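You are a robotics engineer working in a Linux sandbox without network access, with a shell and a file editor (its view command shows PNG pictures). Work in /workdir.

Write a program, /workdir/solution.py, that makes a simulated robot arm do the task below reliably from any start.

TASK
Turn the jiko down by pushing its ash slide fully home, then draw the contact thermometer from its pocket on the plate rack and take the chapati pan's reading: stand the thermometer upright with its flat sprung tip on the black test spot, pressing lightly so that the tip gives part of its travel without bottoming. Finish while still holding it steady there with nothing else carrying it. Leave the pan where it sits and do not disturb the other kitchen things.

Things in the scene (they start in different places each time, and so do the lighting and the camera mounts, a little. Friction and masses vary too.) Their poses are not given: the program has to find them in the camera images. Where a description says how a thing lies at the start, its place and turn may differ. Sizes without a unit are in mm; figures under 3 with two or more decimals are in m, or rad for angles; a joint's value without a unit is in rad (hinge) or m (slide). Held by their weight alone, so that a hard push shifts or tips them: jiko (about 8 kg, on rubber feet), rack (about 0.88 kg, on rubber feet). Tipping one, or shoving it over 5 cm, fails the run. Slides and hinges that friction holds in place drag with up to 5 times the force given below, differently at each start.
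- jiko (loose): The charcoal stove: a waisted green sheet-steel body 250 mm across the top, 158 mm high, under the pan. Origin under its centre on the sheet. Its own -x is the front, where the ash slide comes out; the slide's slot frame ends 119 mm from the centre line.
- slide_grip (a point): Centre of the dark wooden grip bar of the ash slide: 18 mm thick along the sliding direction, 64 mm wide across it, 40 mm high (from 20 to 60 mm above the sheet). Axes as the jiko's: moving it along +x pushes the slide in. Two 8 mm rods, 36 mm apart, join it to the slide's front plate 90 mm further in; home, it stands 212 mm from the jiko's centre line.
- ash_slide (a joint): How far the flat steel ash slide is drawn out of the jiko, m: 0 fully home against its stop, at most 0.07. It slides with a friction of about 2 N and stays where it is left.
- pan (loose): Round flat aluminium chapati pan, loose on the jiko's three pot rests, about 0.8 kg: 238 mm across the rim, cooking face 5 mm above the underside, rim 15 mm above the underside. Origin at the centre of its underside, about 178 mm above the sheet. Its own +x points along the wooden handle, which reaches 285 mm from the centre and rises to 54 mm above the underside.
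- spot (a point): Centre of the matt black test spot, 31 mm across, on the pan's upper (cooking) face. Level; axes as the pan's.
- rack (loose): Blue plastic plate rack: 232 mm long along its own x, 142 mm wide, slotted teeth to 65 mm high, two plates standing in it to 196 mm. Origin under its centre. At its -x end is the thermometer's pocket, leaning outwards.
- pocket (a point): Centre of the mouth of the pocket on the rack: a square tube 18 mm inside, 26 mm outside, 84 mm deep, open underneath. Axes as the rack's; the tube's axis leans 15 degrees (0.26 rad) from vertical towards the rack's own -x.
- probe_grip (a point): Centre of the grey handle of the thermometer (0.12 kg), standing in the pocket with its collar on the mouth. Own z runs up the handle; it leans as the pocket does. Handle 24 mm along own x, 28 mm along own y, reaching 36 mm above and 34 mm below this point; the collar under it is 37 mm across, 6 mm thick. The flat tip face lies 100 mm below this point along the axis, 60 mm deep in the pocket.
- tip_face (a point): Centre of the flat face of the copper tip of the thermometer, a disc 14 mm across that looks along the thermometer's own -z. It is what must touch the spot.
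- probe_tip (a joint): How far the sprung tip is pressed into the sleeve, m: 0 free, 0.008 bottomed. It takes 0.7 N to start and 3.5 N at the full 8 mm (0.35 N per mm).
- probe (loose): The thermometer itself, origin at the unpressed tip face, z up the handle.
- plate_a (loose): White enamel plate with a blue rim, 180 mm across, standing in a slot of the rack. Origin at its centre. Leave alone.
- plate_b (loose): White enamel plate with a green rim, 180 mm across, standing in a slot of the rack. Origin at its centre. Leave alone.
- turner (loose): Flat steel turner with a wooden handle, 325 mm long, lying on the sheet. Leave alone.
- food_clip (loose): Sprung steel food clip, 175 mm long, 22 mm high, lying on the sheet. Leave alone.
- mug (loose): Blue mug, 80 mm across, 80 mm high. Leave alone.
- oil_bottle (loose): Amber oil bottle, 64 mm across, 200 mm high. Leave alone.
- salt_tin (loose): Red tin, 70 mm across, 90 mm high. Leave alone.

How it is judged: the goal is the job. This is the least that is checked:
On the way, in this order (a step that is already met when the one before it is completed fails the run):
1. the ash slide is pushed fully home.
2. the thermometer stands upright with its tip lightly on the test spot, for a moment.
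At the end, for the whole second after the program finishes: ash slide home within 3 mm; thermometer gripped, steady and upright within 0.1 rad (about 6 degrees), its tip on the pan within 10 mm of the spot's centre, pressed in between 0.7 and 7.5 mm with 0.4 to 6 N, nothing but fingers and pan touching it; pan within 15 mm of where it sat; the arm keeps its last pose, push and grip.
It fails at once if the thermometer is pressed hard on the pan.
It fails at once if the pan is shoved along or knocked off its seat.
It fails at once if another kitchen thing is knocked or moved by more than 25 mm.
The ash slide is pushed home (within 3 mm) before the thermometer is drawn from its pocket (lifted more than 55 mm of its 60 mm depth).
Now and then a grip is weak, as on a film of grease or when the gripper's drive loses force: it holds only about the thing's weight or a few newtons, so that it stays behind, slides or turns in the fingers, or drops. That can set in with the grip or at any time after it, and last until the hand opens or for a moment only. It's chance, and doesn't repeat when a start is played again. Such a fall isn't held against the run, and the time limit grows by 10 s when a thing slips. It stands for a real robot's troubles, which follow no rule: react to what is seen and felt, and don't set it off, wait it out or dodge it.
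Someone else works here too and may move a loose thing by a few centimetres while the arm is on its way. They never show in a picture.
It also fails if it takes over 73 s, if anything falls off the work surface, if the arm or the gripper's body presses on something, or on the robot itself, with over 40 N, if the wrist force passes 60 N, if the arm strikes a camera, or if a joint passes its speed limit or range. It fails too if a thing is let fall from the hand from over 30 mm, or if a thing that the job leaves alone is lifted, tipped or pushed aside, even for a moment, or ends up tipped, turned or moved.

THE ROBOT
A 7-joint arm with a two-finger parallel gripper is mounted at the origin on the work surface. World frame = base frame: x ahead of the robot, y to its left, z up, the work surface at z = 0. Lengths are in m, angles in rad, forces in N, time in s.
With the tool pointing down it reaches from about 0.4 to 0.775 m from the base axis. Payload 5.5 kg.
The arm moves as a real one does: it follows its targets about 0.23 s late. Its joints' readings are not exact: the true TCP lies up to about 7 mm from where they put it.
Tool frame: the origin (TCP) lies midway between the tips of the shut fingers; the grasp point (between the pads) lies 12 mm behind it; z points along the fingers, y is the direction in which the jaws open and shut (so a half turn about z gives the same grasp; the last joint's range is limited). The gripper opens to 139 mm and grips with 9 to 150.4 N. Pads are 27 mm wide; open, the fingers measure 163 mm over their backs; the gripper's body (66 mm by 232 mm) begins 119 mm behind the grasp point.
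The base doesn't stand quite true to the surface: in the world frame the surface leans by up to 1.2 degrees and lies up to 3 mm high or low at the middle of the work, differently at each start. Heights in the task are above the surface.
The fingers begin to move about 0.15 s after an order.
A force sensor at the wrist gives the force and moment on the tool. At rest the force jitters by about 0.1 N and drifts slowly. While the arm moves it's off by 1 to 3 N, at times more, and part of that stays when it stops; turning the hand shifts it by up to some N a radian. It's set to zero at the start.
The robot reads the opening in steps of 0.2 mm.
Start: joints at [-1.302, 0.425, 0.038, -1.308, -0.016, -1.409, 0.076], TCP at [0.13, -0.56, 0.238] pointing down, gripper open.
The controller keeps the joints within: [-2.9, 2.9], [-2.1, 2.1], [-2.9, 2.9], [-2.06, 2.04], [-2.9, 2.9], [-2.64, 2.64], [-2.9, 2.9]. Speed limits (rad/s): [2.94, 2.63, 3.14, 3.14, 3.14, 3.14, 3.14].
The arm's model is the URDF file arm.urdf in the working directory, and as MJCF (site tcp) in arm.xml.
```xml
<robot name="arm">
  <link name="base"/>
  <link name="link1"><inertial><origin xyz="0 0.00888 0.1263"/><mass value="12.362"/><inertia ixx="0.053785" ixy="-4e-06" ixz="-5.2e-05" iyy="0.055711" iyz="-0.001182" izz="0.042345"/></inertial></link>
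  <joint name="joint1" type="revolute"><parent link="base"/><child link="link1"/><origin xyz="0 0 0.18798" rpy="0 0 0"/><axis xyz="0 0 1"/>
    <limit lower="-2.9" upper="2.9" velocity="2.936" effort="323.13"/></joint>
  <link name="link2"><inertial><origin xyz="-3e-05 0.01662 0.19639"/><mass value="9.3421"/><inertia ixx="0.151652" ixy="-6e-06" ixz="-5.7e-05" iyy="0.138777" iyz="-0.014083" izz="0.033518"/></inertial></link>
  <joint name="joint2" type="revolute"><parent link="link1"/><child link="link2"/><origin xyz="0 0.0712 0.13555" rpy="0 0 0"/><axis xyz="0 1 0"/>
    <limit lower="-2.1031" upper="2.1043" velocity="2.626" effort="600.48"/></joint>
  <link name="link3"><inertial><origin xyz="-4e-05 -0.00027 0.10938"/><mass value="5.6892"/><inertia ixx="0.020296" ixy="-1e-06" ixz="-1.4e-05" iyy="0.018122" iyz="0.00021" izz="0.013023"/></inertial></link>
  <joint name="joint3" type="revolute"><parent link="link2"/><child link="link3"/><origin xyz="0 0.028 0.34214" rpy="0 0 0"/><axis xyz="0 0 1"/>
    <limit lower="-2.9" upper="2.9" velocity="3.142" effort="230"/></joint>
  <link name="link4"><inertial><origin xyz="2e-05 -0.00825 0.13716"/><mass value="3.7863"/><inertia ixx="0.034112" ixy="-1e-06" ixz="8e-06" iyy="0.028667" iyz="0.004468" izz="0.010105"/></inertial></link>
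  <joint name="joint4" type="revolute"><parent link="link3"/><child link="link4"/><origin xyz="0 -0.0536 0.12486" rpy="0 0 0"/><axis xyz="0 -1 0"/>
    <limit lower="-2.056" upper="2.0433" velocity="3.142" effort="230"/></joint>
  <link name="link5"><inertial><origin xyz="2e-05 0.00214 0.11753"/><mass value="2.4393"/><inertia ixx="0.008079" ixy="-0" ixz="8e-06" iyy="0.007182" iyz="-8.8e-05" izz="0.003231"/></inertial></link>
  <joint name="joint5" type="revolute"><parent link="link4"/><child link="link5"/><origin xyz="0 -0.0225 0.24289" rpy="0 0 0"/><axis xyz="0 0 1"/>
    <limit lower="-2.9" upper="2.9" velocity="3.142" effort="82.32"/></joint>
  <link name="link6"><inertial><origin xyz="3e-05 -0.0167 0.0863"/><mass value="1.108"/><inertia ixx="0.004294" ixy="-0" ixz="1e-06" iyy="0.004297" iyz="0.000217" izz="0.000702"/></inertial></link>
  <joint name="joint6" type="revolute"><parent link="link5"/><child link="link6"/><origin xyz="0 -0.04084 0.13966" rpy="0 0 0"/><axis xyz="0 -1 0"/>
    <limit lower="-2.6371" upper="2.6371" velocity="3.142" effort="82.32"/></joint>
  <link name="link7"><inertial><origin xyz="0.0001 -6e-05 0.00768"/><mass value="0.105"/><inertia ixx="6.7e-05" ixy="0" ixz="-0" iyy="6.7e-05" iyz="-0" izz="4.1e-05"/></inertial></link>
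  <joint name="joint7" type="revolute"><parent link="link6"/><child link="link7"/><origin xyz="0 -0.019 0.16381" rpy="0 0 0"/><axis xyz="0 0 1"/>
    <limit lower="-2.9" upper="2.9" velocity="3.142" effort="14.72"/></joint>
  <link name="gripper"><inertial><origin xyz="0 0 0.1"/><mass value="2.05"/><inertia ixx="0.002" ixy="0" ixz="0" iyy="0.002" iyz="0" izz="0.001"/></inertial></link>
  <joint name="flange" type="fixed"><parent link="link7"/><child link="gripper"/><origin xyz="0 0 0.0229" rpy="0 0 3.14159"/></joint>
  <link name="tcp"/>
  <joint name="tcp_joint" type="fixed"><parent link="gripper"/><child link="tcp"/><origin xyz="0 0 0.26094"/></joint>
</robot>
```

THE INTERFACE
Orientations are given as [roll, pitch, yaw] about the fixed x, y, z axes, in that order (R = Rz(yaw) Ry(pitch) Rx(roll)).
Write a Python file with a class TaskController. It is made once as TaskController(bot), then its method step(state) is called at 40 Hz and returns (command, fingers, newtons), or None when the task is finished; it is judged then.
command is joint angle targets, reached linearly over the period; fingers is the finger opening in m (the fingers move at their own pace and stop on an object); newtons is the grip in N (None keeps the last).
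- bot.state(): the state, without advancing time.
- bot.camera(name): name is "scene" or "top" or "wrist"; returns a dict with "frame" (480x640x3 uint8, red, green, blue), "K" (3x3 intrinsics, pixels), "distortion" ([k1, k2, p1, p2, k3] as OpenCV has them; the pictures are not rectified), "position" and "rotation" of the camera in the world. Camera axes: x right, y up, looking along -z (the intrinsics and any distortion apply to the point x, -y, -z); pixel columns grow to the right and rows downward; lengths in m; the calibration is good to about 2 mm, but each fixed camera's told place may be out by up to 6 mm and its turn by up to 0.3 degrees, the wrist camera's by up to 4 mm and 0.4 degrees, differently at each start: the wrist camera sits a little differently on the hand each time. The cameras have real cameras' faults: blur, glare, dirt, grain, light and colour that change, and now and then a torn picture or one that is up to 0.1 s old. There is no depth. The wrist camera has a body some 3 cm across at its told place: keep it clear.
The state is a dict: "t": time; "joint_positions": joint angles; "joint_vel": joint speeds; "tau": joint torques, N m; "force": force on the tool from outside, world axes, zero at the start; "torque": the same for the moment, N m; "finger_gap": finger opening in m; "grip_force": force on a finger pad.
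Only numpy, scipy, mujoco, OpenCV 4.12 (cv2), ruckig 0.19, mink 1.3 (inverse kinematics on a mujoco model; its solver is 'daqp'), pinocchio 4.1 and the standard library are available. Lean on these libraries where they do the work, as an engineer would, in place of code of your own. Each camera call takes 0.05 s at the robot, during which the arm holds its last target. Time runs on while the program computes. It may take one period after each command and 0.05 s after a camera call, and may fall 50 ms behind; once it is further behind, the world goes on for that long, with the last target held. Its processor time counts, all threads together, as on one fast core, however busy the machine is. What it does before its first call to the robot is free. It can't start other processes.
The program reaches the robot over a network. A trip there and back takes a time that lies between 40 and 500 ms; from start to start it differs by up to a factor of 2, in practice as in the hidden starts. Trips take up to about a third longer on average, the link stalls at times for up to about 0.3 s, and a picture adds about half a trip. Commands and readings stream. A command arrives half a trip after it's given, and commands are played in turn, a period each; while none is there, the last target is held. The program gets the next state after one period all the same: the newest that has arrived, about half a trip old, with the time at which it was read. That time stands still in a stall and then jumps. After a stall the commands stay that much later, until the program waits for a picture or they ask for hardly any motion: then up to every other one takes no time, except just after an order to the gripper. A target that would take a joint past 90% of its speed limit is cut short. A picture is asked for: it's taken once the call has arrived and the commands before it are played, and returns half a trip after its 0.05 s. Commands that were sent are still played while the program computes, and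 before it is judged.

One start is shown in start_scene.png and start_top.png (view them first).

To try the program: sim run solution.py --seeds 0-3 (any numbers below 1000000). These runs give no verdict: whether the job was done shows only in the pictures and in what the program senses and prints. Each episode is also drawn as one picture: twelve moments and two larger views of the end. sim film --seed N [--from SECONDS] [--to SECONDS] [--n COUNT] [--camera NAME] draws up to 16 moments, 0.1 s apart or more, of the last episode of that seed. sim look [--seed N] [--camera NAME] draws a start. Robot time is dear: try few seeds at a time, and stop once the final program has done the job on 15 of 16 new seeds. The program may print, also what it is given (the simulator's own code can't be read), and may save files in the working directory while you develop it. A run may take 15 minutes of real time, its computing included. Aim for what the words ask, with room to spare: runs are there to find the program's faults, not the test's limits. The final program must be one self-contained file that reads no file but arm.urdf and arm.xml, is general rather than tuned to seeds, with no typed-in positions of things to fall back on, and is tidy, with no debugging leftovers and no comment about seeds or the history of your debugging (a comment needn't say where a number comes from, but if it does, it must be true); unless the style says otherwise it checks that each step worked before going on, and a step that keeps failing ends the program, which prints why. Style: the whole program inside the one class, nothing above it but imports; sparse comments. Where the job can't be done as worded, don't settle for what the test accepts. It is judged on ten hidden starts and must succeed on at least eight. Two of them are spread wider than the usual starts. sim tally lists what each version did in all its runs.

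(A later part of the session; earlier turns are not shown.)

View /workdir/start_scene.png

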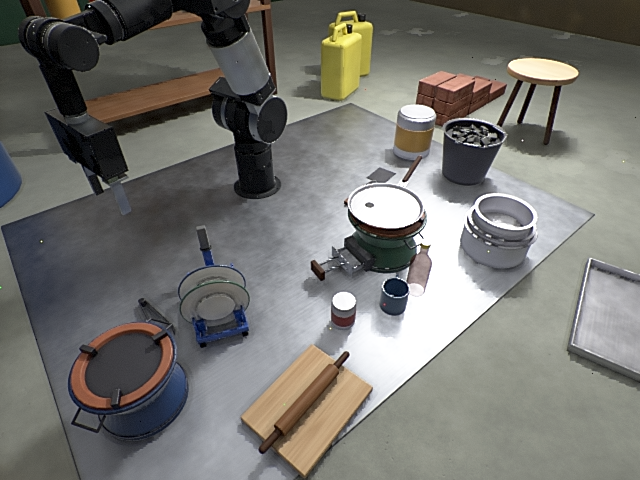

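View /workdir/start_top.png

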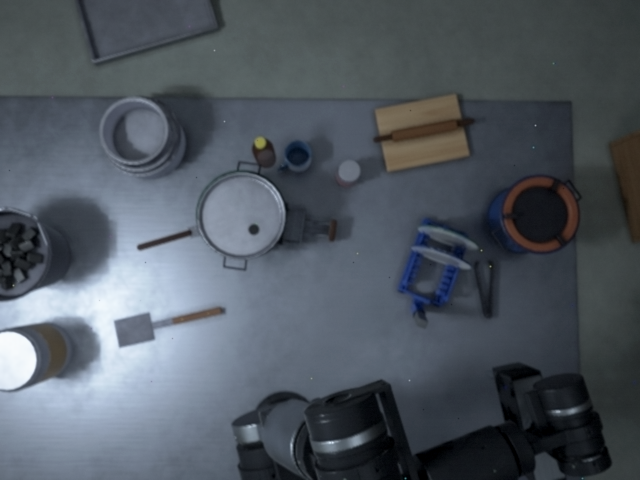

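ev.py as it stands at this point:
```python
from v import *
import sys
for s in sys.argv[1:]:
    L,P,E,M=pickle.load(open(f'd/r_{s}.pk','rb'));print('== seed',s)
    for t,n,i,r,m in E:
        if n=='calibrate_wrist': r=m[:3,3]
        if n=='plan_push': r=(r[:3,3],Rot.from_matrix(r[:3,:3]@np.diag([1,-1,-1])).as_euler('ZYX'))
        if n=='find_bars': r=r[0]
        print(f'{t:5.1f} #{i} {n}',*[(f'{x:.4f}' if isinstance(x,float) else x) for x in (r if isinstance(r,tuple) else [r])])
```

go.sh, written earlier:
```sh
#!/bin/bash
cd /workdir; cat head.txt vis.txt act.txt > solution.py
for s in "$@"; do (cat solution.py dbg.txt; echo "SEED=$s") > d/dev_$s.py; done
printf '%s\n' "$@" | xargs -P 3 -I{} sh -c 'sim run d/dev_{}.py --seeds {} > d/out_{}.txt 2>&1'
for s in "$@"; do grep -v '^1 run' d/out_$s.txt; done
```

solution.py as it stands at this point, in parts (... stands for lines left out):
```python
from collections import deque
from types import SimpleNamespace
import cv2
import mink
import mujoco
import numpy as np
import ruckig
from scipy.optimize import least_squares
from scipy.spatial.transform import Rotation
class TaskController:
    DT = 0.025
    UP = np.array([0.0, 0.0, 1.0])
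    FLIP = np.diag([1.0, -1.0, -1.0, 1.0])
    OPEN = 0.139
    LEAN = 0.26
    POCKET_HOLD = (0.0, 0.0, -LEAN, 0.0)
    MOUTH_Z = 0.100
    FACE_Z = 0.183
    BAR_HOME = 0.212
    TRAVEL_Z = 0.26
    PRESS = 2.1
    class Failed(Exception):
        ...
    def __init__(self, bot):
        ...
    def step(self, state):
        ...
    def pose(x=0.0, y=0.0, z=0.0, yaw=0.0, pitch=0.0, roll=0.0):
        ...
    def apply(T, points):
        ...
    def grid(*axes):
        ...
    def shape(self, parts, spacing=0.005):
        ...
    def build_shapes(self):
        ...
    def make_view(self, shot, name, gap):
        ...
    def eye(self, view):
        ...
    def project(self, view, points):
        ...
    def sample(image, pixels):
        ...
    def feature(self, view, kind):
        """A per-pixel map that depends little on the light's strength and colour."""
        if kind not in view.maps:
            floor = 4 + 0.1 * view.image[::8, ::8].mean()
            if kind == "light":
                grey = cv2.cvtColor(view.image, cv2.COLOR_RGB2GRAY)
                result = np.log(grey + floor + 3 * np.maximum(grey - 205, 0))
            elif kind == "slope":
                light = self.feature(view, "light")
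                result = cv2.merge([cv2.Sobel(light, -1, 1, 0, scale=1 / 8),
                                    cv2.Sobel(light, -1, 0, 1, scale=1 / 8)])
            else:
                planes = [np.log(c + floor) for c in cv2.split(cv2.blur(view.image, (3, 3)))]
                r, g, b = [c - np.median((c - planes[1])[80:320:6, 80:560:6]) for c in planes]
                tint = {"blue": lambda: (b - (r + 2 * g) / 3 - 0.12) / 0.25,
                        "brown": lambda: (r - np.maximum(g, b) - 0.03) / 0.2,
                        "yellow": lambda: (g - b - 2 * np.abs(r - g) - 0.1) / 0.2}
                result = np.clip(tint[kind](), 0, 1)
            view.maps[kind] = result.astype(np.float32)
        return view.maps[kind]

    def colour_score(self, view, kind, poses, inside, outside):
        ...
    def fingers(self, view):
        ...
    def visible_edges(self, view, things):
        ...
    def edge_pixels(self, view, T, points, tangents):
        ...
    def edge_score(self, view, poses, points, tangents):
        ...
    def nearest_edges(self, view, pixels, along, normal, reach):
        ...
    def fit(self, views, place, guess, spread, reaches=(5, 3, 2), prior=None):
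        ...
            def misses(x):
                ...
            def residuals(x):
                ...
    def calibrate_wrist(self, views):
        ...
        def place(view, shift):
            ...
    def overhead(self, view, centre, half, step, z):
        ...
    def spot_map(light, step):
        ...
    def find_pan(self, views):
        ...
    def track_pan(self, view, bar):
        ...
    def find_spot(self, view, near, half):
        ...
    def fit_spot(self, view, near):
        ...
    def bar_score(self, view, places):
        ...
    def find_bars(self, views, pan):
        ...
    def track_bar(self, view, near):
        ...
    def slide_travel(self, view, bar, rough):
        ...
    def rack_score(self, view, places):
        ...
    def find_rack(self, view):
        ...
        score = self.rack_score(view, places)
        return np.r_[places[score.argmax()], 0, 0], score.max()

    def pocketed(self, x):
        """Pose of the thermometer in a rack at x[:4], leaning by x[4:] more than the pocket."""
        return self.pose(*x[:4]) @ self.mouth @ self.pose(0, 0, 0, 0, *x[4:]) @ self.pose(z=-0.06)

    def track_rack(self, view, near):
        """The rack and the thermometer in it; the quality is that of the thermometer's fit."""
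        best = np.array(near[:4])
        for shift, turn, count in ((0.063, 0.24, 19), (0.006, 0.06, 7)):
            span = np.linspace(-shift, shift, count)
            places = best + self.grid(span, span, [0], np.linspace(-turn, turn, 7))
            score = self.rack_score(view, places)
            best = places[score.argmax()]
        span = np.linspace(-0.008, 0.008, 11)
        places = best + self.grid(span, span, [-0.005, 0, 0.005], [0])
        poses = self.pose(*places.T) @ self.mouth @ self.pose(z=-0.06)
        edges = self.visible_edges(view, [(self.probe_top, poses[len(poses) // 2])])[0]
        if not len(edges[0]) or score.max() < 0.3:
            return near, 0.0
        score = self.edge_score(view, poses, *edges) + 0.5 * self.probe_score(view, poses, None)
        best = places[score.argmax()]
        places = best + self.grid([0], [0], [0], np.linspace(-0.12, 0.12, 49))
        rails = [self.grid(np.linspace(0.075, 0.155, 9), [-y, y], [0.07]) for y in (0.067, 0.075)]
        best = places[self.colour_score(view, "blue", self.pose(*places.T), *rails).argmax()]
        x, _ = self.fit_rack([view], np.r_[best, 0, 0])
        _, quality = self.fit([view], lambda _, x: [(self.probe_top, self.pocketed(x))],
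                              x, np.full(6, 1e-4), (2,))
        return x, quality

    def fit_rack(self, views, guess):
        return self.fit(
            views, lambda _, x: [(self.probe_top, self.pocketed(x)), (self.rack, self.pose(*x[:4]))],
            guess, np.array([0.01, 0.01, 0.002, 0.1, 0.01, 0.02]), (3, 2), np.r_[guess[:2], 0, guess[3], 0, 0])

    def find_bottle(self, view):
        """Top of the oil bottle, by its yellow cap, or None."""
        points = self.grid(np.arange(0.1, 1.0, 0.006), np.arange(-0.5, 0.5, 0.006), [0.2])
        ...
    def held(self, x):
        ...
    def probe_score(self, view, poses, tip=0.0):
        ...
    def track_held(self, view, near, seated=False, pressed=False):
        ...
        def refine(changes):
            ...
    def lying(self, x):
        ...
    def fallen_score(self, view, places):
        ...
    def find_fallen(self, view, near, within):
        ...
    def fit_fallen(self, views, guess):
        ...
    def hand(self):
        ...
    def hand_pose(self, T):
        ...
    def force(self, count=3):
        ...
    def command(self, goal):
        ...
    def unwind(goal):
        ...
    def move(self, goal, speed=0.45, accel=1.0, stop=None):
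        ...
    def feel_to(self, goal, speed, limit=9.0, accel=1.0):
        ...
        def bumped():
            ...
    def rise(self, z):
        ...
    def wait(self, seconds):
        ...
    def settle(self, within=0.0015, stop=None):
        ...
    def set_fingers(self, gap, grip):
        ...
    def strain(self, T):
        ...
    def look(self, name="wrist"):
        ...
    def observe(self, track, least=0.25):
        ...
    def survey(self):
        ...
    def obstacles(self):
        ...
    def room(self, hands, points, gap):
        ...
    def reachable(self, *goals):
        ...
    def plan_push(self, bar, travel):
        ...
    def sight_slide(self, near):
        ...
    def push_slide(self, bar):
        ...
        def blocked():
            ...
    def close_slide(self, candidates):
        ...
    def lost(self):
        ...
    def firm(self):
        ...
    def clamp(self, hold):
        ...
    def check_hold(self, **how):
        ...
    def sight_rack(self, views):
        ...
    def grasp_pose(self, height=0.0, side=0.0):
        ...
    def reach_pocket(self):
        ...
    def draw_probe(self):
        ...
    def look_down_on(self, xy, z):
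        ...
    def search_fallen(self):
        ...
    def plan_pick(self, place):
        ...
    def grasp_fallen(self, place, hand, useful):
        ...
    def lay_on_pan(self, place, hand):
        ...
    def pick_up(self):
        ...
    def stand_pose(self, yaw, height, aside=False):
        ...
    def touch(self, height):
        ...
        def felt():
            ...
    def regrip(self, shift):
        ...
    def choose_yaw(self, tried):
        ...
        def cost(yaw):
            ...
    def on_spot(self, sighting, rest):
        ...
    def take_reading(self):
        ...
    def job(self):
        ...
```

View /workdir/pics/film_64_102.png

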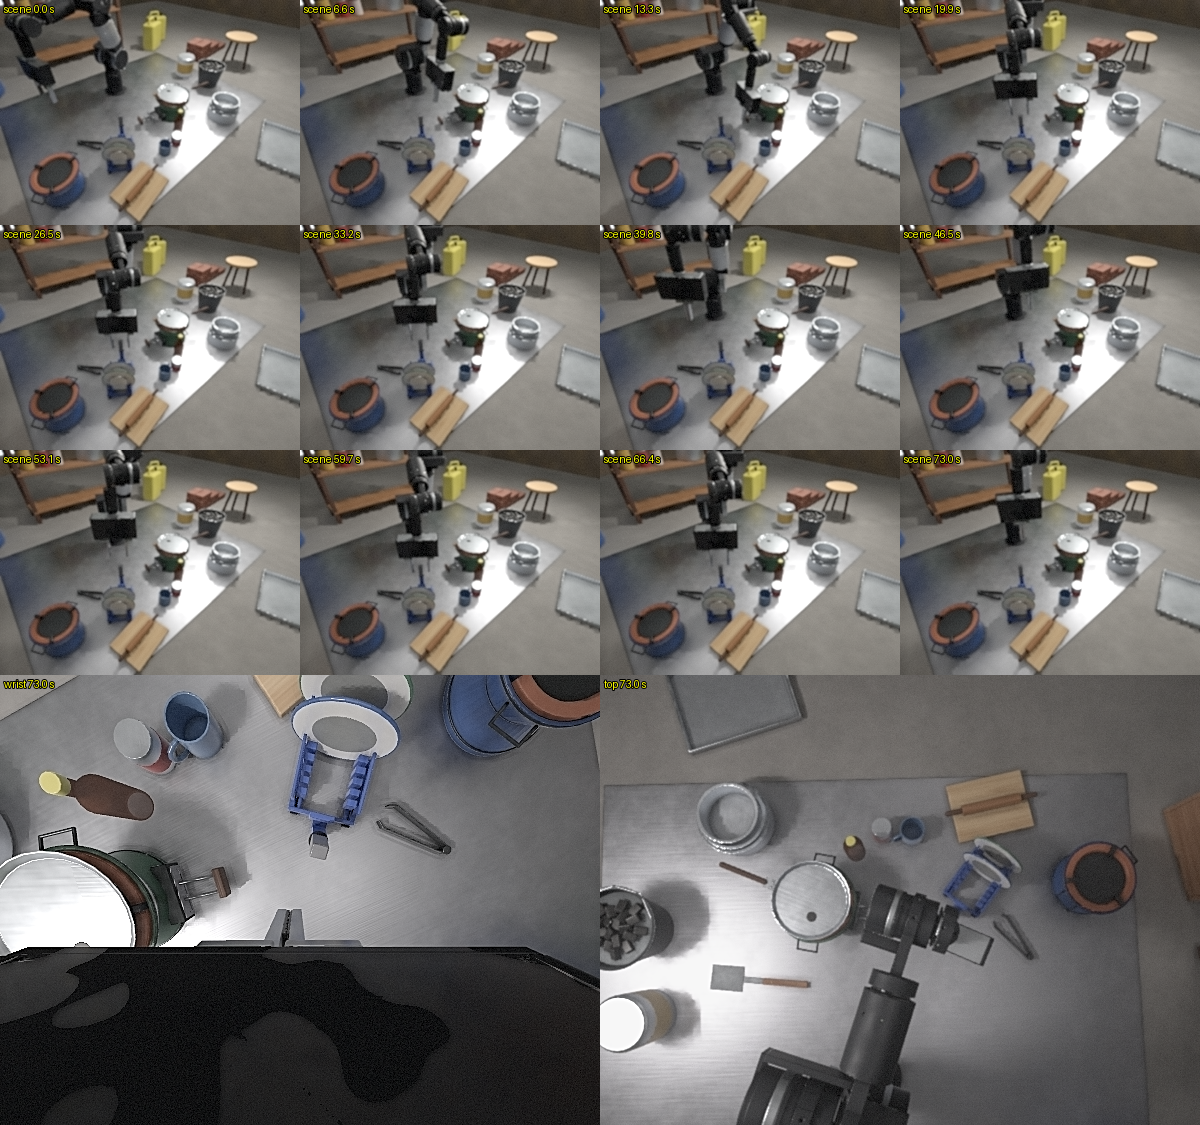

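```bash
cd /workdir && ./go.sh 102; python3 ev.py 102 | head -70; cat sh.py reg.py
```

```text
seed 102: stopped at 73.00 s: out of time (73.0 s, 0.67 s of it while the program computed)
  peaks (forces smoothed over 0.04 s; joint_speed as a share of its limit): {'wrist_N': 28.68, 'joint_speed': 0.45}
seed 102 drawn, picture: /workdir/pics/film_66_102.png
== seed 102
  0.3 #0 calibrate_wrist [ 0.0002 -0.002   0.0009]
  1.0 #2 find_pan [0.5627 0.1558 0.1838] 1.0259343
  1.0 #2 find_rack [ 0.5264 -0.2703  0.     -0.6681  0.      0.    ] 0.93239933
  1.0 #2 find_bottle [0.748 0.034 0.2  ]
  1.0 #2 fit_spot [0.5257 0.1612 0.183 ] 0.9902
  1.0 #2 find_spot [0.5257 0.1612 0.183 ] 0.9902
  1.0 #2 find_bars [ 0.5131 -0.1117  0.      1.3875]
  4.9 #3 track_bar [ 0.5149 -0.1089  0.0004  1.3841] 0.6440
  4.9 #3 track_pan [0.5658 0.1603 0.1834]
  5.2 #4 find_rack [ 0.5264 -0.2703  0.     -0.6681  0.      0.    ] 0.92434436
  5.2 #4 find_bottle [0.748 0.034 0.2  ]
  5.2 #4 plan_push [-0.034  0.     0.036] [0.   0.16 0.  ]
  7.8 #4 feel_to True
  8.2 #5 track_bar [ 0.5106 -0.1111 -0.0044  1.3724] 0.6239
  9.6 #5 feel_to True
  9.9 #6 track_bar [ 0.5102 -0.1119 -0.0061  1.3702] 0.4957
 14.8 #6 push_slide True
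 15.8 #6 close_slide None
 18.8 #7 fit_rack [ 0.5216 -0.2716 -0.0012 -0.6145  0.0019  0.0077] 0.5633
 18.8 #7 track_rack [ 0.5216 -0.2716 -0.0012 -0.6145  0.0019  0.0077] 0.5726
 18.8 #7 calibrate_wrist [ 0.0001 -0.0022  0.0017]
 18.8 #7 fit_rack [ 0.5204 -0.2707 -0.0012 -0.6149 -0.0007  0.0076] 0.5778
 20.5 #8 fit_rack [ 0.5297 -0.2792 -0.0022 -0.6468  0.0004  0.0025] 0.3315
 20.5 #8 track_rack [ 0.5297 -0.2792 -0.0022 -0.6468  0.0004  0.0025] 0.2482
 20.8 #9 fit_rack [ 0.5267 -0.2767 -0.0019 -0.6177  0.0003 -0.0024] 0.3705
 20.8 #9 track_rack [ 0.5267 -0.2767 -0.0019 -0.6177  0.0003 -0.0024] 0.2938
 21.2 #10 fit_rack [ 0.5266 -0.2772 -0.0004 -0.6495  0.0002  0.0004] 0.3612
 21.2 #10 track_rack [ 0.5266 -0.2772 -0.0004 -0.6495  0.0002  0.0004] 0.2863
 22.5 #10 feel_to True
 22.9 #11 fit_rack [ 0.5281 -0.2791 -0.0005 -0.6468  0.0011 -0.0043] 0.3434
 22.9 #11 track_rack [ 0.5281 -0.2791 -0.0005 -0.6468  0.0011 -0.0043] 0.2825
 23.2 #12 fit_rack [ 0.5261 -0.277  -0.007  -0.6288  0.001  -0.0041] 0.4247
 23.2 #12 track_rack [ 0.5261 -0.277  -0.007  -0.6288  0.001  -0.0041] 0.3095
 23.6 #13 fit_rack [ 0.5282 -0.279  -0.0005 -0.6475  0.001  -0.003 ] 0.3498
 23.6 #13 track_rack [ 0.5282 -0.279  -0.0005 -0.6475  0.001  -0.003 ] 0.2957
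 25.1 #14 fit_rack [ 0.5268 -0.2768 -0.002  -0.6186  0.0003 -0.0035] 0.3653
 25.1 #14 track_rack [ 0.5268 -0.2768 -0.002  -0.6186  0.0003 -0.0035] 0.3001
 25.4 #15 fit_rack [ 0.526  -0.2762 -0.002  -0.6184  0.0003 -0.0024] 0.3508
 25.4 #15 track_rack [ 0.526  -0.2762 -0.002  -0.6184  0.0003 -0.0024] 0.3036
 25.8 #16 fit_rack [ 0.5267 -0.2767 -0.0021 -0.6179  0.0003 -0.0031] 0.3597
 25.8 #16 track_rack [ 0.5267 -0.2767 -0.0021 -0.6179  0.0003 -0.0031] 0.3091
 27.1 #16 feel_to True
 27.5 #17 fit_rack [ 0.5263 -0.2759 -0.0078 -0.6375  0.0014  0.009 ] 0.5296
 27.5 #17 track_rack [ 0.5263 -0.2759 -0.0078 -0.6375  0.0014  0.009 ] 0.3558
 27.9 #18 fit_rack [ 0.5281 -0.279  -0.0005 -0.6468  0.0013 -0.0039] 0.3541
 27.9 #18 track_rack [ 0.5281 -0.279  -0.0005 -0.6468  0.0013 -0.0039] 0.2965
 28.2 #19 fit_rack [ 0.5273 -0.2785 -0.0026 -0.6177  0.0003 -0.0145] 0.3348
 28.2 #19 track_rack [ 0.5273 -0.2785 -0.0026 -0.6177  0.0003 -0.0145] 0.3139
 29.8 #20 fit_rack [ 0.5267 -0.2763 -0.0022 -0.6207  0.0001  0.0006] 0.3648
 29.8 #20 track_rack [ 0.5267 -0.2763 -0.0022 -0.6207  0.0001  0.0006] 0.3078
 30.2 #21 fit_rack [ 0.5266 -0.2768 -0.0022 -0.6181  0.0003 -0.0046] 0.3473
 30.2 #21 track_rack [ 0.5266 -0.2768 -0.0022 -0.6181  0.0003 -0.0046] 0.2845
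 30.5 #22 fit_rack [ 0.527  -0.2772 -0.0023 -0.617   0.0003 -0.0056] 0.3444
 30.5 #22 track_rack [ 0.527  -0.2772 -0.0023 -0.617   0.0003 -0.0056] 0.2988
 31.8 #22 feel_to True
 32.2 #23 fit_rack [ 0.5281 -0.279  -0.0004 -0.6473  0.0011 -0.0032] 0.3571
 32.2 #23 track_rack [ 0.5281 -0.279  -0.0004 -0.6473  0.0011 -0.0032] 0.2894
 32.5 #24 fit_rack [ 0.5281 -0.279  -0.0005 -0.6471  0.0017 -0.0039] 0.3532
 32.5 #24 track_rack [ 0.5281 -0.279  -0.0005 -0.6471  0.0017 -0.0039] 0.2966
 32.8 #25 fit_rack [ 0.5281 -0.279  -0.0006 -0.6472  0.0015 -0.0036] 0.3533
 32.8 #25 track_rack [ 0.5281 -0.279  -0.0006 -0.6472  0.0015 -0.0036] 0.2968
 33.5 #25 draw_probe False
 36.2 #26 fit_fallen [ 0.8613 -0.0797  0.012   2.4027 -0.0127] 0.3231
 36.2 #26 find_fallen [ 0.8613 -0.0797  0.012   2.4027 -0.0127] 0.5215
 38.5 #27 fit_fallen [ 0.5889  0.1306  0.197  -1.6068  0.02  ] 0.2258
 38.5 #27 find_fallen [ 0.5889  0.1306  0.197  -1.6068  0.02  ] 0.0000
 41.2 #28 fit_fallen [ 0.8699 -0.0645  0.0119  2.4788  0.006 ] 0.3367
 41.2 #28 find_fallen [ 0.8699 -0.0645  0.0119  2.4788  0.006 ] 0.5410
 43.9 #29 fit_fallen [ 0.5723 -0.0575  0.1965  1.2172 -0.0079] 0.1849
from t1 import *
import sys
def load(s):
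    L,P,E,M=pickle.load(open(f'd/r_{s}.pk','rb'));C.mount=M;return L,P,E
def view(P,E,i):
    e=[e for e in E if e[2]<=i];C.mount_fix=e[-1][4];return C.make_view(P[i][2],P[i][1],P[i][3])
if __name__=='__main__':
  im=[]
  for a in sys.argv[1:]:
    s,ii=a.split(':');L,P,E=load(s)
    for i in map(int,ii.split(',')):
      v=view(P,E,i);th=[]
      for t,n,j,r,m in E:
        if j==i and n=='track_held': th=[(C.probe,v.tool@C.held(r[0]))]
        if j==i and n=='fit_rack': th=[(C.probe,C.pocketed(r[0])),(C.rack,C.pose(*r[0][:4]))]
        if j==i and n=='track_bar': th=[(C.slide,C.pose(*r[0]))]
        if j==i and n=='find_spot': th+=[(C.disc,C.pose(*r[0]))]
      a=draw(v,th or [(C.disc,C.pose(.5))],60,5,np.array([322,275]));cv2.putText(a,f'{s}:{i}',(5,20),0,.7,(0,255,255),2);im.append(a)
  tile(im,3)
from sh import *
import glob,sys
res={}
for f in sorted(glob.glob('d/r_*.pk')):
  s=int(f[4:-3]);L,P,E=load(s);out=[];last={}
  for t,n,i,r,m in E:
    if n not in('track_bar','track_rack','track_held','find_spot') or P[i][1]!='wrist': continue
    v=view(P,E,i)
    if n=='track_bar': x,q=C.track_bar(v,r[0]+[.015,.01,0,.03])
    if n=='track_rack': x,q=C.track_rack(v,r[0]*[1,1,0,1,0,0]+[.02,-.02,0,.05,0,0])
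    if n=='track_held':
        seated=v.tool[2,3]<.2;pr=any(e[1]=='touch' and e[2]==i-1 for e in E);g=np.array([0,0,-.26,0]) if r[0][2]>-.6 else np.r_[r[0][0],0,-.85,.012]
        x,q=C.track_held(v,g,seated,pr);d=np.linalg.norm((C.held(x)-C.held(r[0]))[:3,3]);v.blockers=[(C.probe,v.tool@C.held(x))]
    if n=='find_spot': x,q=C.find_spot(v,r[0]+[.02,.02,0],.1)
    if n!='track_held': d=np.linalg.norm(x[:2]-r[0][:2])
    res.setdefault(n,[]).append((q,r[1],d*1e3,s,i))
for n,a in res.items():
    a=np.array(a);print(n,len(a),'mean q %.2f was %.2f'%(a[:,0].mean(),a[:,1].mean()));print(np.round(a[np.argsort(a[:,0])[:14]],2).tolist());print(np.round(a[np.argsort(-a[:,2])[:12]],2).tolist())
```

```bash
cd /workdir && python3 sh.py 102:7,8,9,11,12,17; cat t1.py v.py
```

View /workdir/m.png

```text
from v import *;from kin import fk
import time
exec(open('head.txt').read()+open('vis.txt').read()+open('act.txt').read())
C=TaskController(None)
def setmount(w,q):
    p,R=fk(q);T=np.eye(4);T[:3,:3]=R;T[:3,3]=p
    C.mount=np.linalg.inv(T)@C.pose(*w['position'],*w['rotation'][::-1])
def draw(view,things,half=60,k=4,c=None):
    E=C.visible_edges(view,things);px=np.vstack([C.project(view,C.apply(T,e[0])) for (s,T),e in zip(things,E)])
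    c=np.int32((px.max(0)+px.min(0))/2 if c is None else c)-half
    a=cv2.warpAffine(view.image[:,:,::-1].astype("u1"),np.array([[k,0,-k*c[0]],[0,k,-k*c[1]]],float),(2*half*k,2*half*k),flags=cv2.INTER_CUBIC)
    for p in px: cv2.circle(a,tuple(np.int32(np.round((p-c)*k))),1,(0,0,255),-1)
    return a
if __name__=='__main__':
  im=[];f=[]
  for s in range(16):
    o=pickle.load(open(f'd/g_{s}.pk','rb'));setmount(o['wrist'],o['st']['joint_positions'])
    t0=time.process_time()
    V=[C.make_view(o[n],n,.1387) for n in ['top','scene','wrist']]
    q=C.calibrate_wrist(V[2:]);t1=time.process_time()
    pan,a=C.find_pan(V[:2]);sp,d=C.find_spot(V[:2],pan,.085);bar,b=C.find_bar(V[:2],pan);rk,c=C.find_rack(V[:2])
    print(s,C.mount_fix[:3,3],'%.2f'%q,pan,'%.2f %.2f'%(a,d),bar,'%.2f'%b,rk,'%.2f'%c,'%.2f %.2f'%(t1-t0,time.process_time()-t1))
    th=[(C.rim,C.pose(*pan)),(C.slide,C.pose(*bar)),(C.rack,C.pose(*rk)),(C.probe,C.pocketed(np.r_[rk,0,0])),(C.disc,C.pose(*sp))]
    im.append(draw(V[1],th,160,2)[100:540]);f.append(draw(V[2],C.fingers(V[2]),150,3)[360:540])
  tile(im,3);tile(f,2,'z.png')
import pickle,cv2,numpy as np
from scipy.spatial.transform import Rotation as Rot
np.set_printoptions(precision=4,suppress=True,linewidth=160)
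def proj(c,P):
    R=Rot.from_euler('xyz',c['rotation']).as_matrix()
    q=(np.asarray(P,float)-c['position'])@R
    x=q[...,0]/-q[...,2];y=q[...,1]/q[...,2]
    k1,k2,p1,p2,k3=c['distortion'];r=x*x+y*y;f=1+r*(k1+r*(k2+r*k3))
    K=c['K']
    return np.stack([K[0,0]*(x*f+2*p1*x*y+p2*(r+2*x*x))+K[0,2],K[1,1]*(y*f+p1*(r+2*y*y)+2*p2*x*y)+K[1,2]],-1)
def back(c,uv,z):
    n=cv2.undistortPoints(np.array([[uv]],float),c['K'],c['distortion'])[0,0]
    d=Rot.from_euler('xyz',c['rotation']).as_matrix()@[n[0],-n[1],-1]
    return c['position']+d*(z-c['position'][2])/d[2]
def tile(im,n,name='m.png'):
    im=list(im)
    while len(im)%n: im.append(np.zeros_like(im[0]))
    cv2.imwrite(name,np.vstack([np.hstack(im[i:i+n]) for i in range(0,len(im),n)]))
def plot(t,ys,h=260,w=1500,title=''):
    im=np.full((h,w,3),255,np.uint8);ys=np.array(ys).reshape(len(t),-1);lo,hi=ys.min(),ys.max()+1e-9
    X=(np.array(t)-t[0])/(t[-1]-t[0])*(w-70)+60
    st=10**np.floor(np.log10((hi-lo)/2)); st*= 1 if (hi-lo)/st<10 else 2
    for g in np.arange(np.ceil(lo/st)*st,hi,st):
        y=int(h-15-(g-lo)/(hi-lo)*(h-30));cv2.line(im,(60,y),(w,y),(220,220,220));cv2.putText(im,f'{g:.4g}',(0,y),0,.4,(0,0,0))
    for g in np.arange(np.ceil(t[0]),t[-1]):
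        x=int(np.interp(g,t,X));cv2.line(im,(x,0),(x,h),(230,230,230));cv2.putText(im,f'{g:.0f}',(x,h-2),0,.4,(0,0,0))
    for y,c in zip(ys.T,[(0,0,255),(0,160,0),(255,0,0),(0,0,0)]):
        cv2.polylines(im,[np.int32(np.c_[X,h-15-(y-lo)/(hi-lo)*(h-30)])],False,c)
    cv2.putText(im,title,(70,12),0,.5,(0,0,0));return im
```

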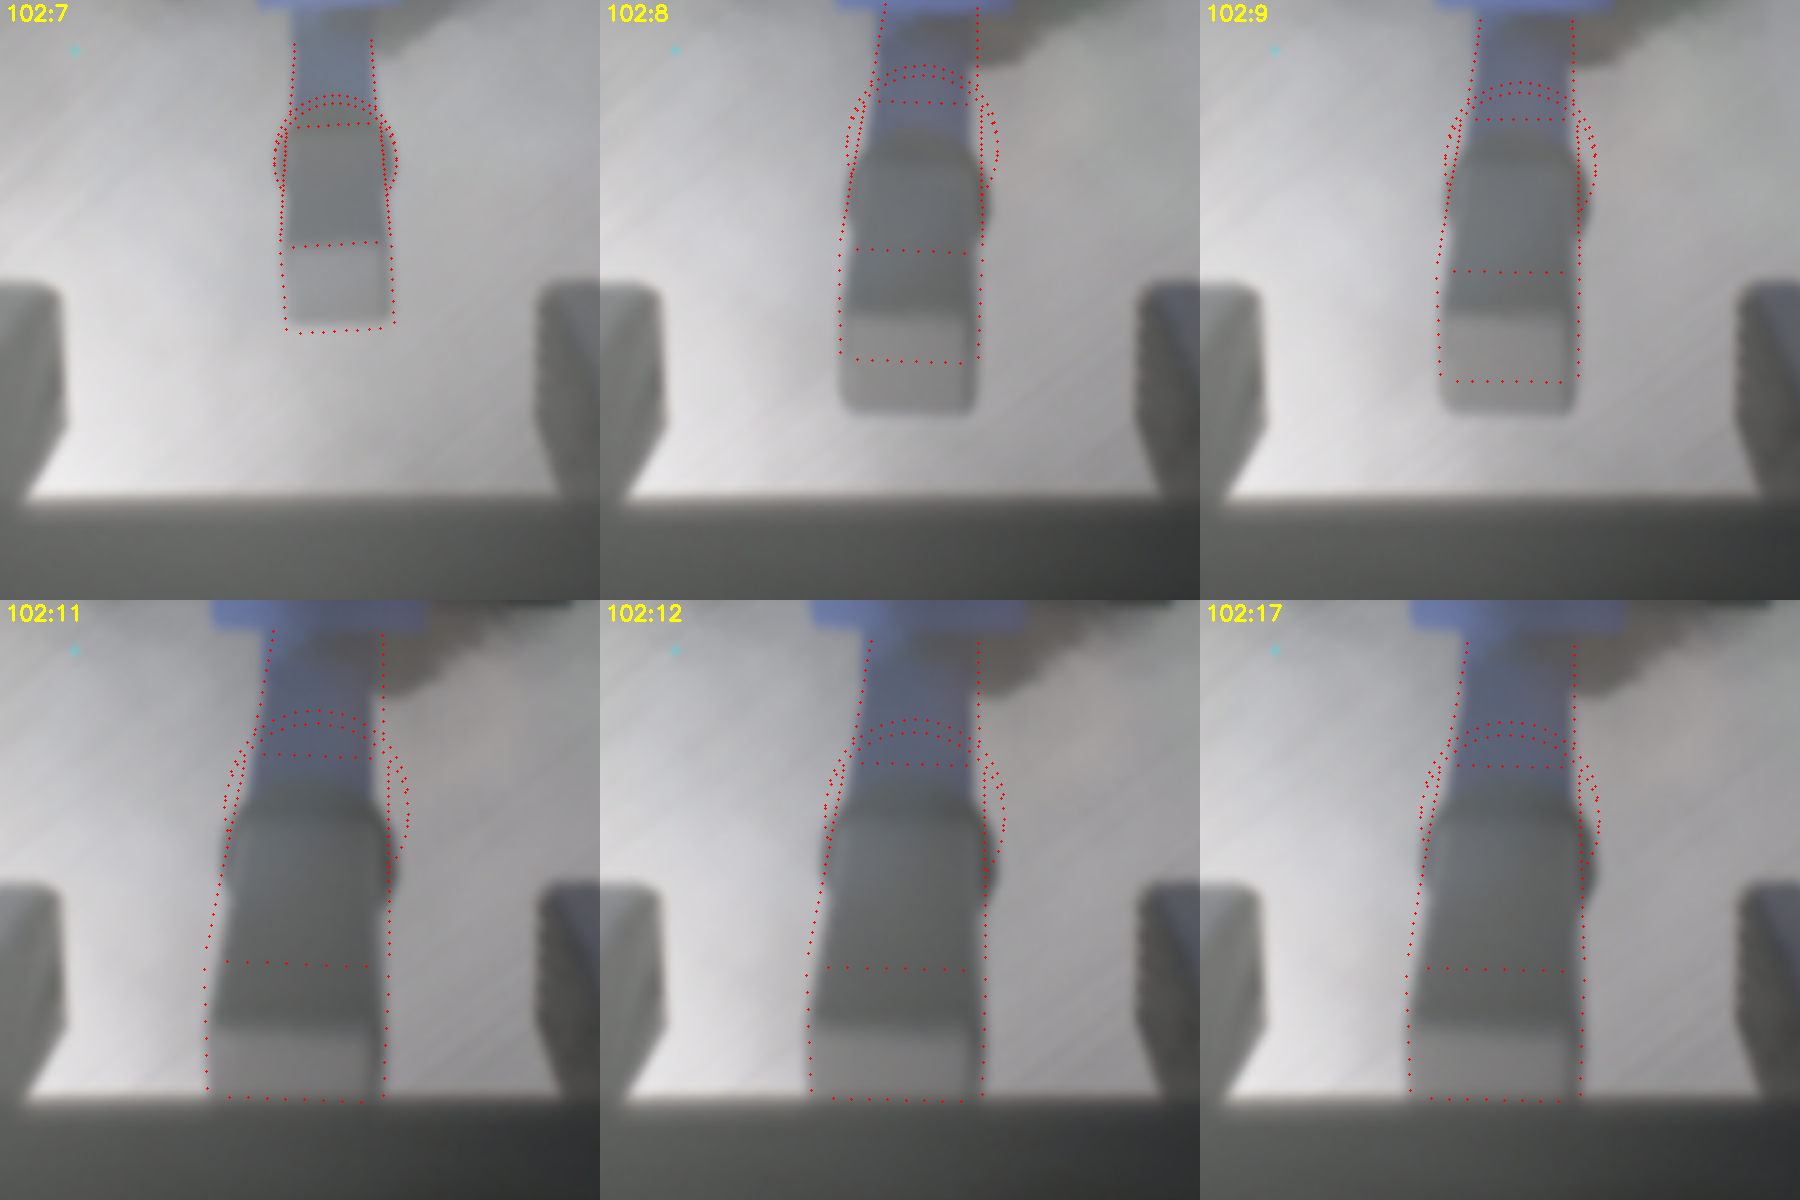

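```bash
cd /workdir && python3 - <<'E'
s=open('vis.txt').read()
a=s.index("        span = np.linspace(-0.008, 0.008, 11)\n        places = best + self.grid(span, span, [-0.005")
b=s.index("    def fit_rack")
new='''        along, across, z = self.grid(np.linspace(-0.024, 0.024, 31), np.linspace(-0.0096, 0.0096, 13),
                                     [-0.005, 0, 0.005]).T
        frames = self.pose(*best) @ self.pose(along, across, z)
        poses = frames @ self.pocketed(np.zeros(6))
        edges = self.visible_edges(view, [(self.probe_top, poses[len(poses) // 2])])[0]
        if not len(edges[0]) or score.max() < 0.3:
            return near, 0.0
        score = self.edge_score(view, poses, *edges) + 0.5 * self.probe_score(view, poses, None)
        places = np.r_[frames[score.argmax(), :3, 3], best[3]] + self.grid(
            [0], [0], [0], np.linspace(-0.12, 0.12, 49))
        rails = [self.grid(np.linspace(0.075, 0.155, 9), [-y, y], [0.07]) for y in (0.067, 0.075)]
        best = places[self.colour_score(view, "blue", self.pose(*places.T), *rails).argmax()]
        fits = [self.fit_rack([view], guess)[0] for guess in (np.r_[best, 0, 0], near)]
        return max((self.fit([view], lambda _, x: [(self.probe_top, self.pocketed(x))],
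                             x, np.full(6, 1e-4), (2,)) for x in fits), key=lambda fit: fit[1])

'''
open('vis.txt','w').write(s[:a]+new+s[b:])
E
cat > t9.py <<'E'
from sh import *
import glob
R=[]
for f in sorted(glob.glob('d/r_*.pk')):
  s=int(f[4:-3]);L,P,E=load(s)
  for t,n,i,r,m in E:
    if n!='track_rack' or P[i][1]!='wrist': continue
    v=view(P,E,i);t0=time.process_time();x,q=C.track_rack(v,r[0]*[1,1,0,1,0,0]+[.02,-.02,0,.05,0,0]);dt=time.process_time()-t0
    R.append((q,r[1],1e3*np.linalg.norm(x[:2]-r[0][:2]),s,i,dt))
    if s==102 and i<18: print(i,x,q)
a=np.array(R);print(a.mean(0));print(np.round(a[np.argsort(a[:,0])[:25]],2));a=a[a[:,3]!=102];print(np.round(a[np.argsort(-a[:,2])[:12]],2))
E
python3 t9.py
```

```text
7 [ 0.5204 -0.2706 -0.0015 -0.6565  0.0001  0.017 ] 0.5968168377876282
8 [ 0.5202 -0.2708 -0.0036 -0.652  -0.0012  0.0154] 0.6219444274902344
9 [ 0.5201 -0.2707 -0.0037 -0.6519 -0.      0.0165] 0.6114957332611084
10 [ 0.52   -0.2706 -0.0037 -0.6522 -0.0003  0.0169] 0.6052138805389404
11 [ 0.5622 -0.2743 -0.0002 -0.8455 -0.0003  0.0325] 0.2630723714828491
12 [ 0.5192 -0.2704 -0.0077 -0.6392 -0.0032  0.0141] 0.6216669082641602
13 [ 0.5621 -0.2742 -0.0002 -0.845   0.0001  0.0316] 0.26664161682128906
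14 [ 0.5202 -0.2708 -0.004  -0.6511 -0.0005  0.0152] 0.6055835485458374
15 [ 0.5203 -0.2708 -0.0038 -0.6518 -0.0003  0.0163] 0.5935865044593811
16 [ 0.52   -0.2706 -0.0038 -0.652  -0.0002  0.0171] 0.6091423034667969
17 [ 0.519  -0.2702 -0.0076 -0.6392 -0.0016  0.0148] 0.6376363635063171
[ 0.6776  0.613   4.059  38.6794 13.855   0.1166]
[[  0.21   0.23  14.94 102.    51.     0.1 ]
 [  0.21   0.22  15.04 102.    50.     0.11]
 [  0.26   0.28  34.43 102.    11.     0.12]
 [  0.27   0.3   34.24 102.    13.     0.11]
 [  0.27   0.3   34.37 102.    25.     0.12]
 [  0.28   0.3   29.08 102.    24.     0.12]
 [  0.28   0.3   34.47 102.    18.     0.12]
 [  0.59   0.43   5.42 102.    35.     0.13]
 [  0.59   0.27  10.94 102.    38.     0.13]
 [  0.59   0.28  11.48 102.    48.     0.12]
 [  0.59   0.3    7.86 102.    15.     0.11]
 [  0.6    0.57   1.53 102.     7.     0.11]
 [  0.6    0.28  11.33 102.    46.     0.11]
 [  0.6    0.3    9.15 102.    22.     0.12]
 [  0.6    0.38   6.76 102.    37.     0.12]
 [  0.6    0.28   8.92 102.    21.     0.11]
 [  0.6    0.63   0.13   9.     8.     0.13]
 [  0.6    0.28  11.37 102.    47.     0.11]
 [  0.61   0.29   9.35 102.    10.     0.11]
 [  0.61   0.3    8.91 102.    14.     0.11]
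 [  0.61   0.37   5.66 102.    34.     0.12]
 [  0.61   0.52   0.6    3.    10.     0.13]
 [  0.61   0.34  10.79 102.    41.     0.1 ]
 [  0.61   0.31   9.09 102.    16.     0.11]
 [  0.61   0.18  16.78 102.    49.     0.1 ]]
[[ 0.68  0.43  8.14  6.    6.    0.13]
 [ 0.76  0.71  2.43  4.   17.    0.13]
 [ 0.73  0.73  2.05  3.    8.    0.13]
 [ 0.65  0.48  1.7   3.    6.    0.14]
 [ 0.65  0.67  1.36 26.    9.    0.09]
 [ 0.74  0.69  1.24  0.    8.    0.11]
 [ 0.71  0.69  1.14 19.    9.    0.11]
 [ 0.62  0.62  0.98  9.    9.    0.13]
 [ 0.8   0.82  0.89  8.    7.    0.11]
 [ 0.64  0.69  0.88 23.    8.    0.13]
 [ 0.72  0.72  0.87 22.    9.    0.12]
 [ 0.65  0.63  0.85  2.    7.    0.13]]
```

```bash
cd /workdir && python3 - <<'E'
from sh import *
L,P,E=load(102);im=[]
for i in (7,11,50):
    v=view(P,E,i);im+= [v.image[:,:,::-1].astype('u1')[:330], cv2.cvtColor((C.feature(v,'blue')*255).astype('u1'),8)[:330]]
tile(im,2)
E
```

View /workdir/m.png

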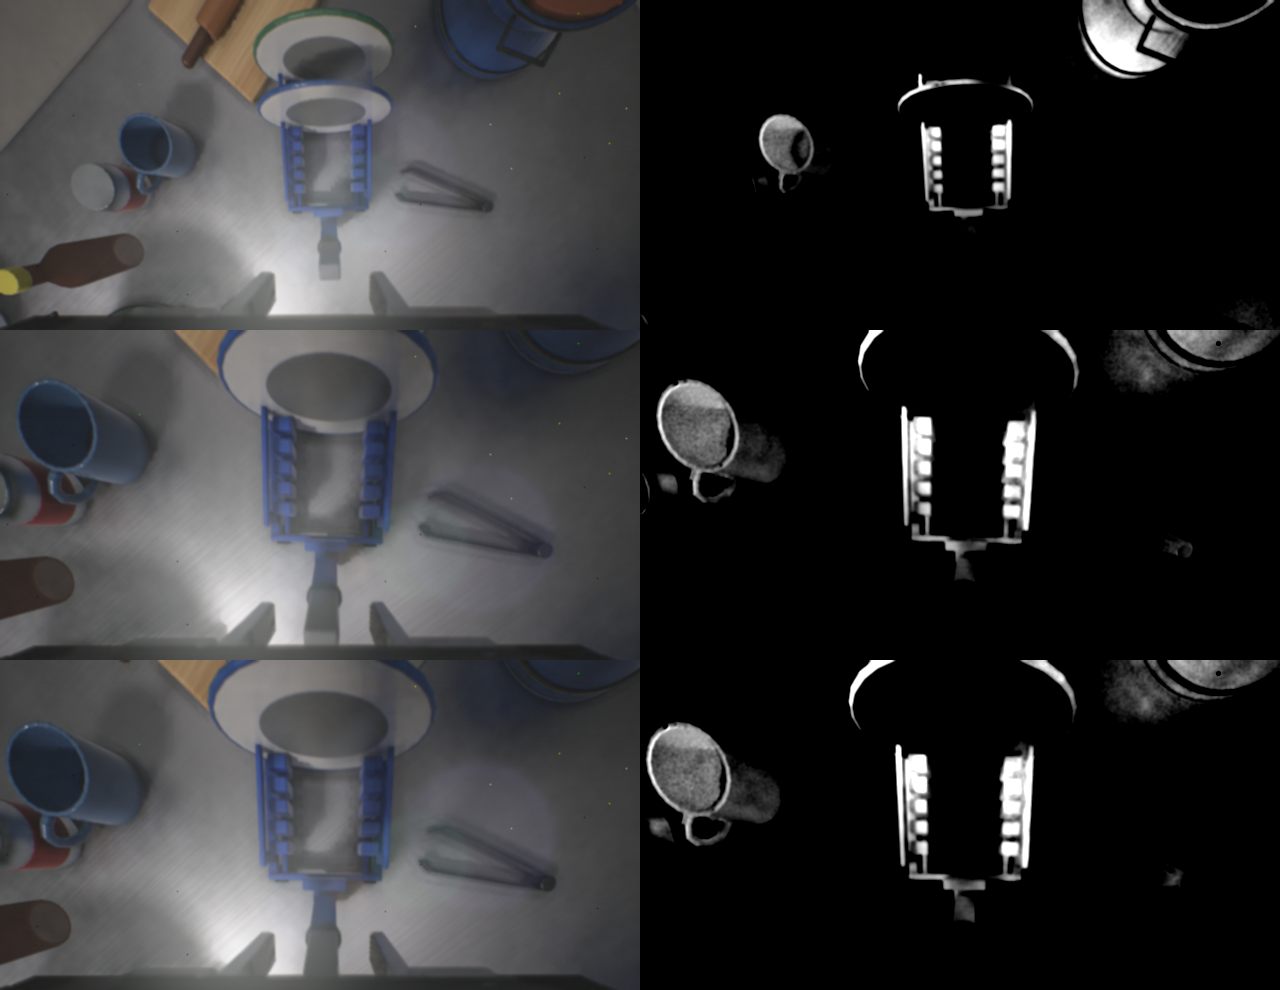

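```bash
cd /workdir && cat > t10.py <<'E'
from sh import *
import glob
F=[]
for f in sorted(glob.glob('d/r_*.pk')):
  s=int(f[4:-3]);L,P,E=load(s)
  for t,n,i,r,m in E:
    if n!='track_rack' or P[i][1]!='wrist' or (s==102 and i>20): continue
    v=view(P,E,i);x=np.array([.5202,-.2707,0,-.652]) if s==102 else C.track_rack(v,r[0])[0][:4]
    floor = 4 + 0.1 * v.image[::8, ::8].mean()
    planes = [np.log(c + floor) for c in cv2.split(cv2.blur(v.image, (3, 3)))]
    r_, g, b = [c - np.median((c - planes[1])[80:320:6, 80:560:6]) for c in planes]
    F.append((s,i,v,x,C.mount_fix.copy(),b-(r_+2*g)/3))
rng=np.random.default_rng(0)
for lo,w in ((.12,.25),(.08,.15),(.06,.12),(.06,.2)):
  R=[]
  for s,i,v,x,m,raw in F:
    C.mount_fix=m;v.maps['blue']=np.clip((raw-lo)/w,0,1).astype('f4')
    for k in range(2):
      best=x*[1,1,0,1]+rng.uniform(-1,1,4)*[.035,.035,0,.1]
      for shift, turn, count in ((0.063, 0.24, 19), (0.006, 0.06, 7)):
            span = np.linspace(-shift, shift, count)
            places = best + C.grid(span, span, [0], np.linspace(-turn, turn, 7))
            score = C.rack_score(v, places);best = places[score.argmax()]
      d=(best-x)[:2]@C.pose(yaw=x[3])[:2,:2]
      R.append((1e3*d[0],1e3*d[1],best[3]-x[3],score.max(),s,i))
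  a=np.array(R);print(lo,w,a.mean(0)[:4],a.std(0)[:4],a[:,3].min());print(np.round(a[np.argsort(-np.abs(a[:,:2]).max(1))[:6]],2))
E
python3 t10.py
```

```text
0.12 0.25 [ 4.6608 -1.0005  0.0053  0.8407] [5.0555 4.2192 0.0324 0.1186] 0.5298126339912415
[[  9.28  21.84  -0.17   0.53 102.    11.  ]
 [ 19.04 -11.49   0.07   0.66   6.     7.  ]
 [ 18.89 -11.44   0.05   0.66   6.     7.  ]
 [ 18.45 -10.47   0.05   0.6    6.     8.  ]
 [ 17.73   8.65  -0.02   0.56 102.    12.  ]
 [ 17.14   9.05  -0.02   0.56 102.    19.  ]]
0.08 0.15 [ 3.4604 -0.9197 -0.0037  0.8818] [4.4534 5.6256 0.0415 0.0628] 0.7250359654426575
[[ 18.15  14.9   -0.06   0.74 102.    14.  ]
 [ 17.65  15.55  -0.07   0.74 102.    16.  ]
 [ 17.18  -7.83   0.03   0.75 102.    20.  ]
 [ 17.15  13.28  -0.05   0.75 102.     9.  ]
 [ 17.15  13.58  -0.06   0.75 102.     8.  ]
 [ 16.93 -10.34   0.05   0.75 102.    14.  ]]
0.06 0.12 [ 2.6186 -1.4084  0.0035  0.8971] [3.5329 4.3938 0.0383 0.0454] 0.7566729187965393
[[ 16.41 -10.66   0.06   0.78 102.     8.  ]
 [ 14.97  -6.83   0.01   0.77 102.    20.  ]
 [  9.04 -14.8    0.17   0.76 102.    20.  ]
 [  6.55  14.4   -0.13   0.79 102.    19.  ]
 [  6.57  13.45  -0.13   0.79 102.    18.  ]
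 [ 13.04   5.6    0.03   0.77 102.    15.  ]]
0.06 0.2 [ 3.5845 -0.8919 -0.0024  0.879 ] [4.1418 4.8671 0.0375 0.0684] 0.6856634020805359
[[  6.98  17.85  -0.15   0.69 102.     7.  ]
 [ 17.24  -7.86   0.02   0.74 102.    14.  ]
 [ 16.8   12.12  -0.03   0.73 102.     9.  ]
 [ 16.65  -7.8    0.02   0.74 102.    15.  ]
 [  7.17  16.51  -0.15   0.7  102.    11.  ]
 [  7.57  16.41  -0.14   0.71 102.    18.  ]]
```

```bash
cd /workdir && python3 - <<'E'
s=open('vis.txt').read()
a=s.index("    def track_rack")
b=s.index("    def fit_rack")
new='''    def track_rack(self, view, near):
        """The rack and the thermometer in it; the quality is that of the thermometer's fit."""
        rails = [self.grid(np.linspace(0.075, 0.155, 9), [-y, y], [0.07]) for y in (0.067, 0.075)]

        def best_by_colour(places):
            score = self.rack_score(view, places) + self.colour_score(view, "blue", self.pose(*places.T), *rails)
            return places[score.argmax()], score.max()

        span = np.linspace(-0.063, 0.063, 19)
        places = near[:4] + self.grid(span, span, [0], np.linspace(-0.24, 0.24, 7))
        best = places[self.rack_score(view, places).argmax()]
        across, turn = self.grid(np.linspace(-0.03, 0.03, 31), np.linspace(-0.24, 0.24, 25)).T
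        best, blue = best_by_colour(best + np.c_[np.outer(across, self.pose(*best)[:3, 1]), turn])
        shifts = self.grid(np.linspace(-0.024, 0.024, 31), np.linspace(-0.008, 0.008, 11), [-0.005, 0, 0.005])
        origins = self.apply(self.pose(*best), shifts)
        poses = self.pose(*origins.T, best[3]) @ self.pocketed(np.zeros(6))
        edges = self.visible_edges(view, [(self.probe_top, poses[len(poses) // 2])])[0]
        if not len(edges[0]) or blue < 0.4:
            return near, 0.0
        score = self.edge_score(view, poses, *edges) + 0.5 * self.probe_score(view, poses, None)
        best, _ = best_by_colour(np.r_[origins[score.argmax()], best[3]]
                                 + self.grid([0], [0], [0], np.linspace(-0.1, 0.1, 41)))
        fits = [self.fit_rack([view], guess)[0] for guess in (np.r_[best, 0, 0], near)]
        return max((self.fit([view], lambda _, x: [(self.probe_top, self.pocketed(x))],
                             x, np.full(6, 1e-4), (2,)) for x in fits), key=lambda fit: fit[1])

'''
s=s[:a]+new+s[b:]
s=s.replace("(b - (r + 2 * g) / 3 - 0.12) / 0.25","(b - (r + 2 * g) / 3 - 0.12) / 0.25")
open('vis.txt','w').write(s)
E
cat > t9.py <<'E'
from sh import *
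import glob
R=[];rng=np.random.default_rng(0)
for f in sorted(glob.glob('d/r_*.pk')):
  s=int(f[4:-3]);L,P,E=load(s)
  for t,n,i,r,m in E:
    if n!='track_rack' or P[i][1]!='wrist': continue
    v=view(P,E,i);x0=np.array([.5202,-.2707,0,-.652,0,0]) if s==102 else C.track_rack(v,r[0])[0]
    for k in range(2):
      t0=time.process_time();x,q=C.track_rack(v,x0*[1,1,0,1,0,0]+rng.uniform(-1,1,6)*[.04,.04,0,.15,0,0]);dt=time.process_time()-t0
      R.append((q,r[1],1e3*np.linalg.norm(x[:2]-x0[:2]),x[3]-x0[3],s,i,dt))
a=np.array(R);print(a.mean(0));print(np.round(a[np.argsort(a[:,0])[:10]],2));print(np.round(a[np.argsort(-a[:,2])[:12]],2));print(np.round(a[np.argsort(-abs(a[:,3]))[:5]],2))
E
python3 t9.py
```

```text
[ 0.6971  0.613   0.3215  0.0039 38.6794 13.855   0.0895]
[[  0.57   0.18   1.17   0.01 102.    49.     0.09]
 [  0.57   0.22   1.3    0.01 102.    50.     0.08]
 [  0.57   0.23   1.29   0.01 102.    51.     0.07]
 [  0.58   0.22   1.19   0.01 102.    50.     0.09]
 [  0.58   0.28   1.11  -0.01 102.    46.     0.09]
 [  0.58   0.23   0.87   0.01 102.    51.     0.08]
 [  0.59   0.28   0.24   0.   102.    21.     0.07]
 [  0.59   0.43   0.52  -0.   102.    35.     0.09]
 [  0.59   0.18   0.73   0.01 102.    49.     0.08]
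 [  0.59   0.43   0.41  -0.   102.    35.     0.07]]
[[  0.64   0.28   1.56   0.01 102.    11.     0.08]
 [  0.64   0.65   1.52   0.02  19.     6.     0.13]
 [  0.63   0.31   1.49   0.01 102.    12.     0.11]
 [  0.61   0.29   1.46   0.01 102.    23.     0.08]
 [  0.63   0.3    1.44   0.01 102.    24.     0.08]
 [  0.63   0.28   1.39   0.01 102.    11.     0.11]
 [  0.65   0.3    1.39   0.01 102.    18.     0.07]
 [  0.64   0.3    1.38   0.01 102.    25.     0.07]
 [  0.63   0.3    1.36   0.01 102.    24.     0.09]
 [  0.61   0.28   1.34  -0.01 102.    47.     0.08]
 [  0.61   0.29   1.32   0.01 102.    23.     0.08]
 [  0.65   0.3    1.31   0.01 102.    18.     0.08]]
[[ 0.61  0.52  0.42  0.06  3.   10.    0.09]
 [ 0.73  0.73  0.62  0.04  3.    8.    0.09]
 [ 0.72  0.73  0.46  0.04  3.    8.    0.07]
 [ 0.76  0.71  0.35  0.04  4.   17.    0.08]
 [ 0.77  0.71  0.41  0.04  4.   17.    0.07]]
```

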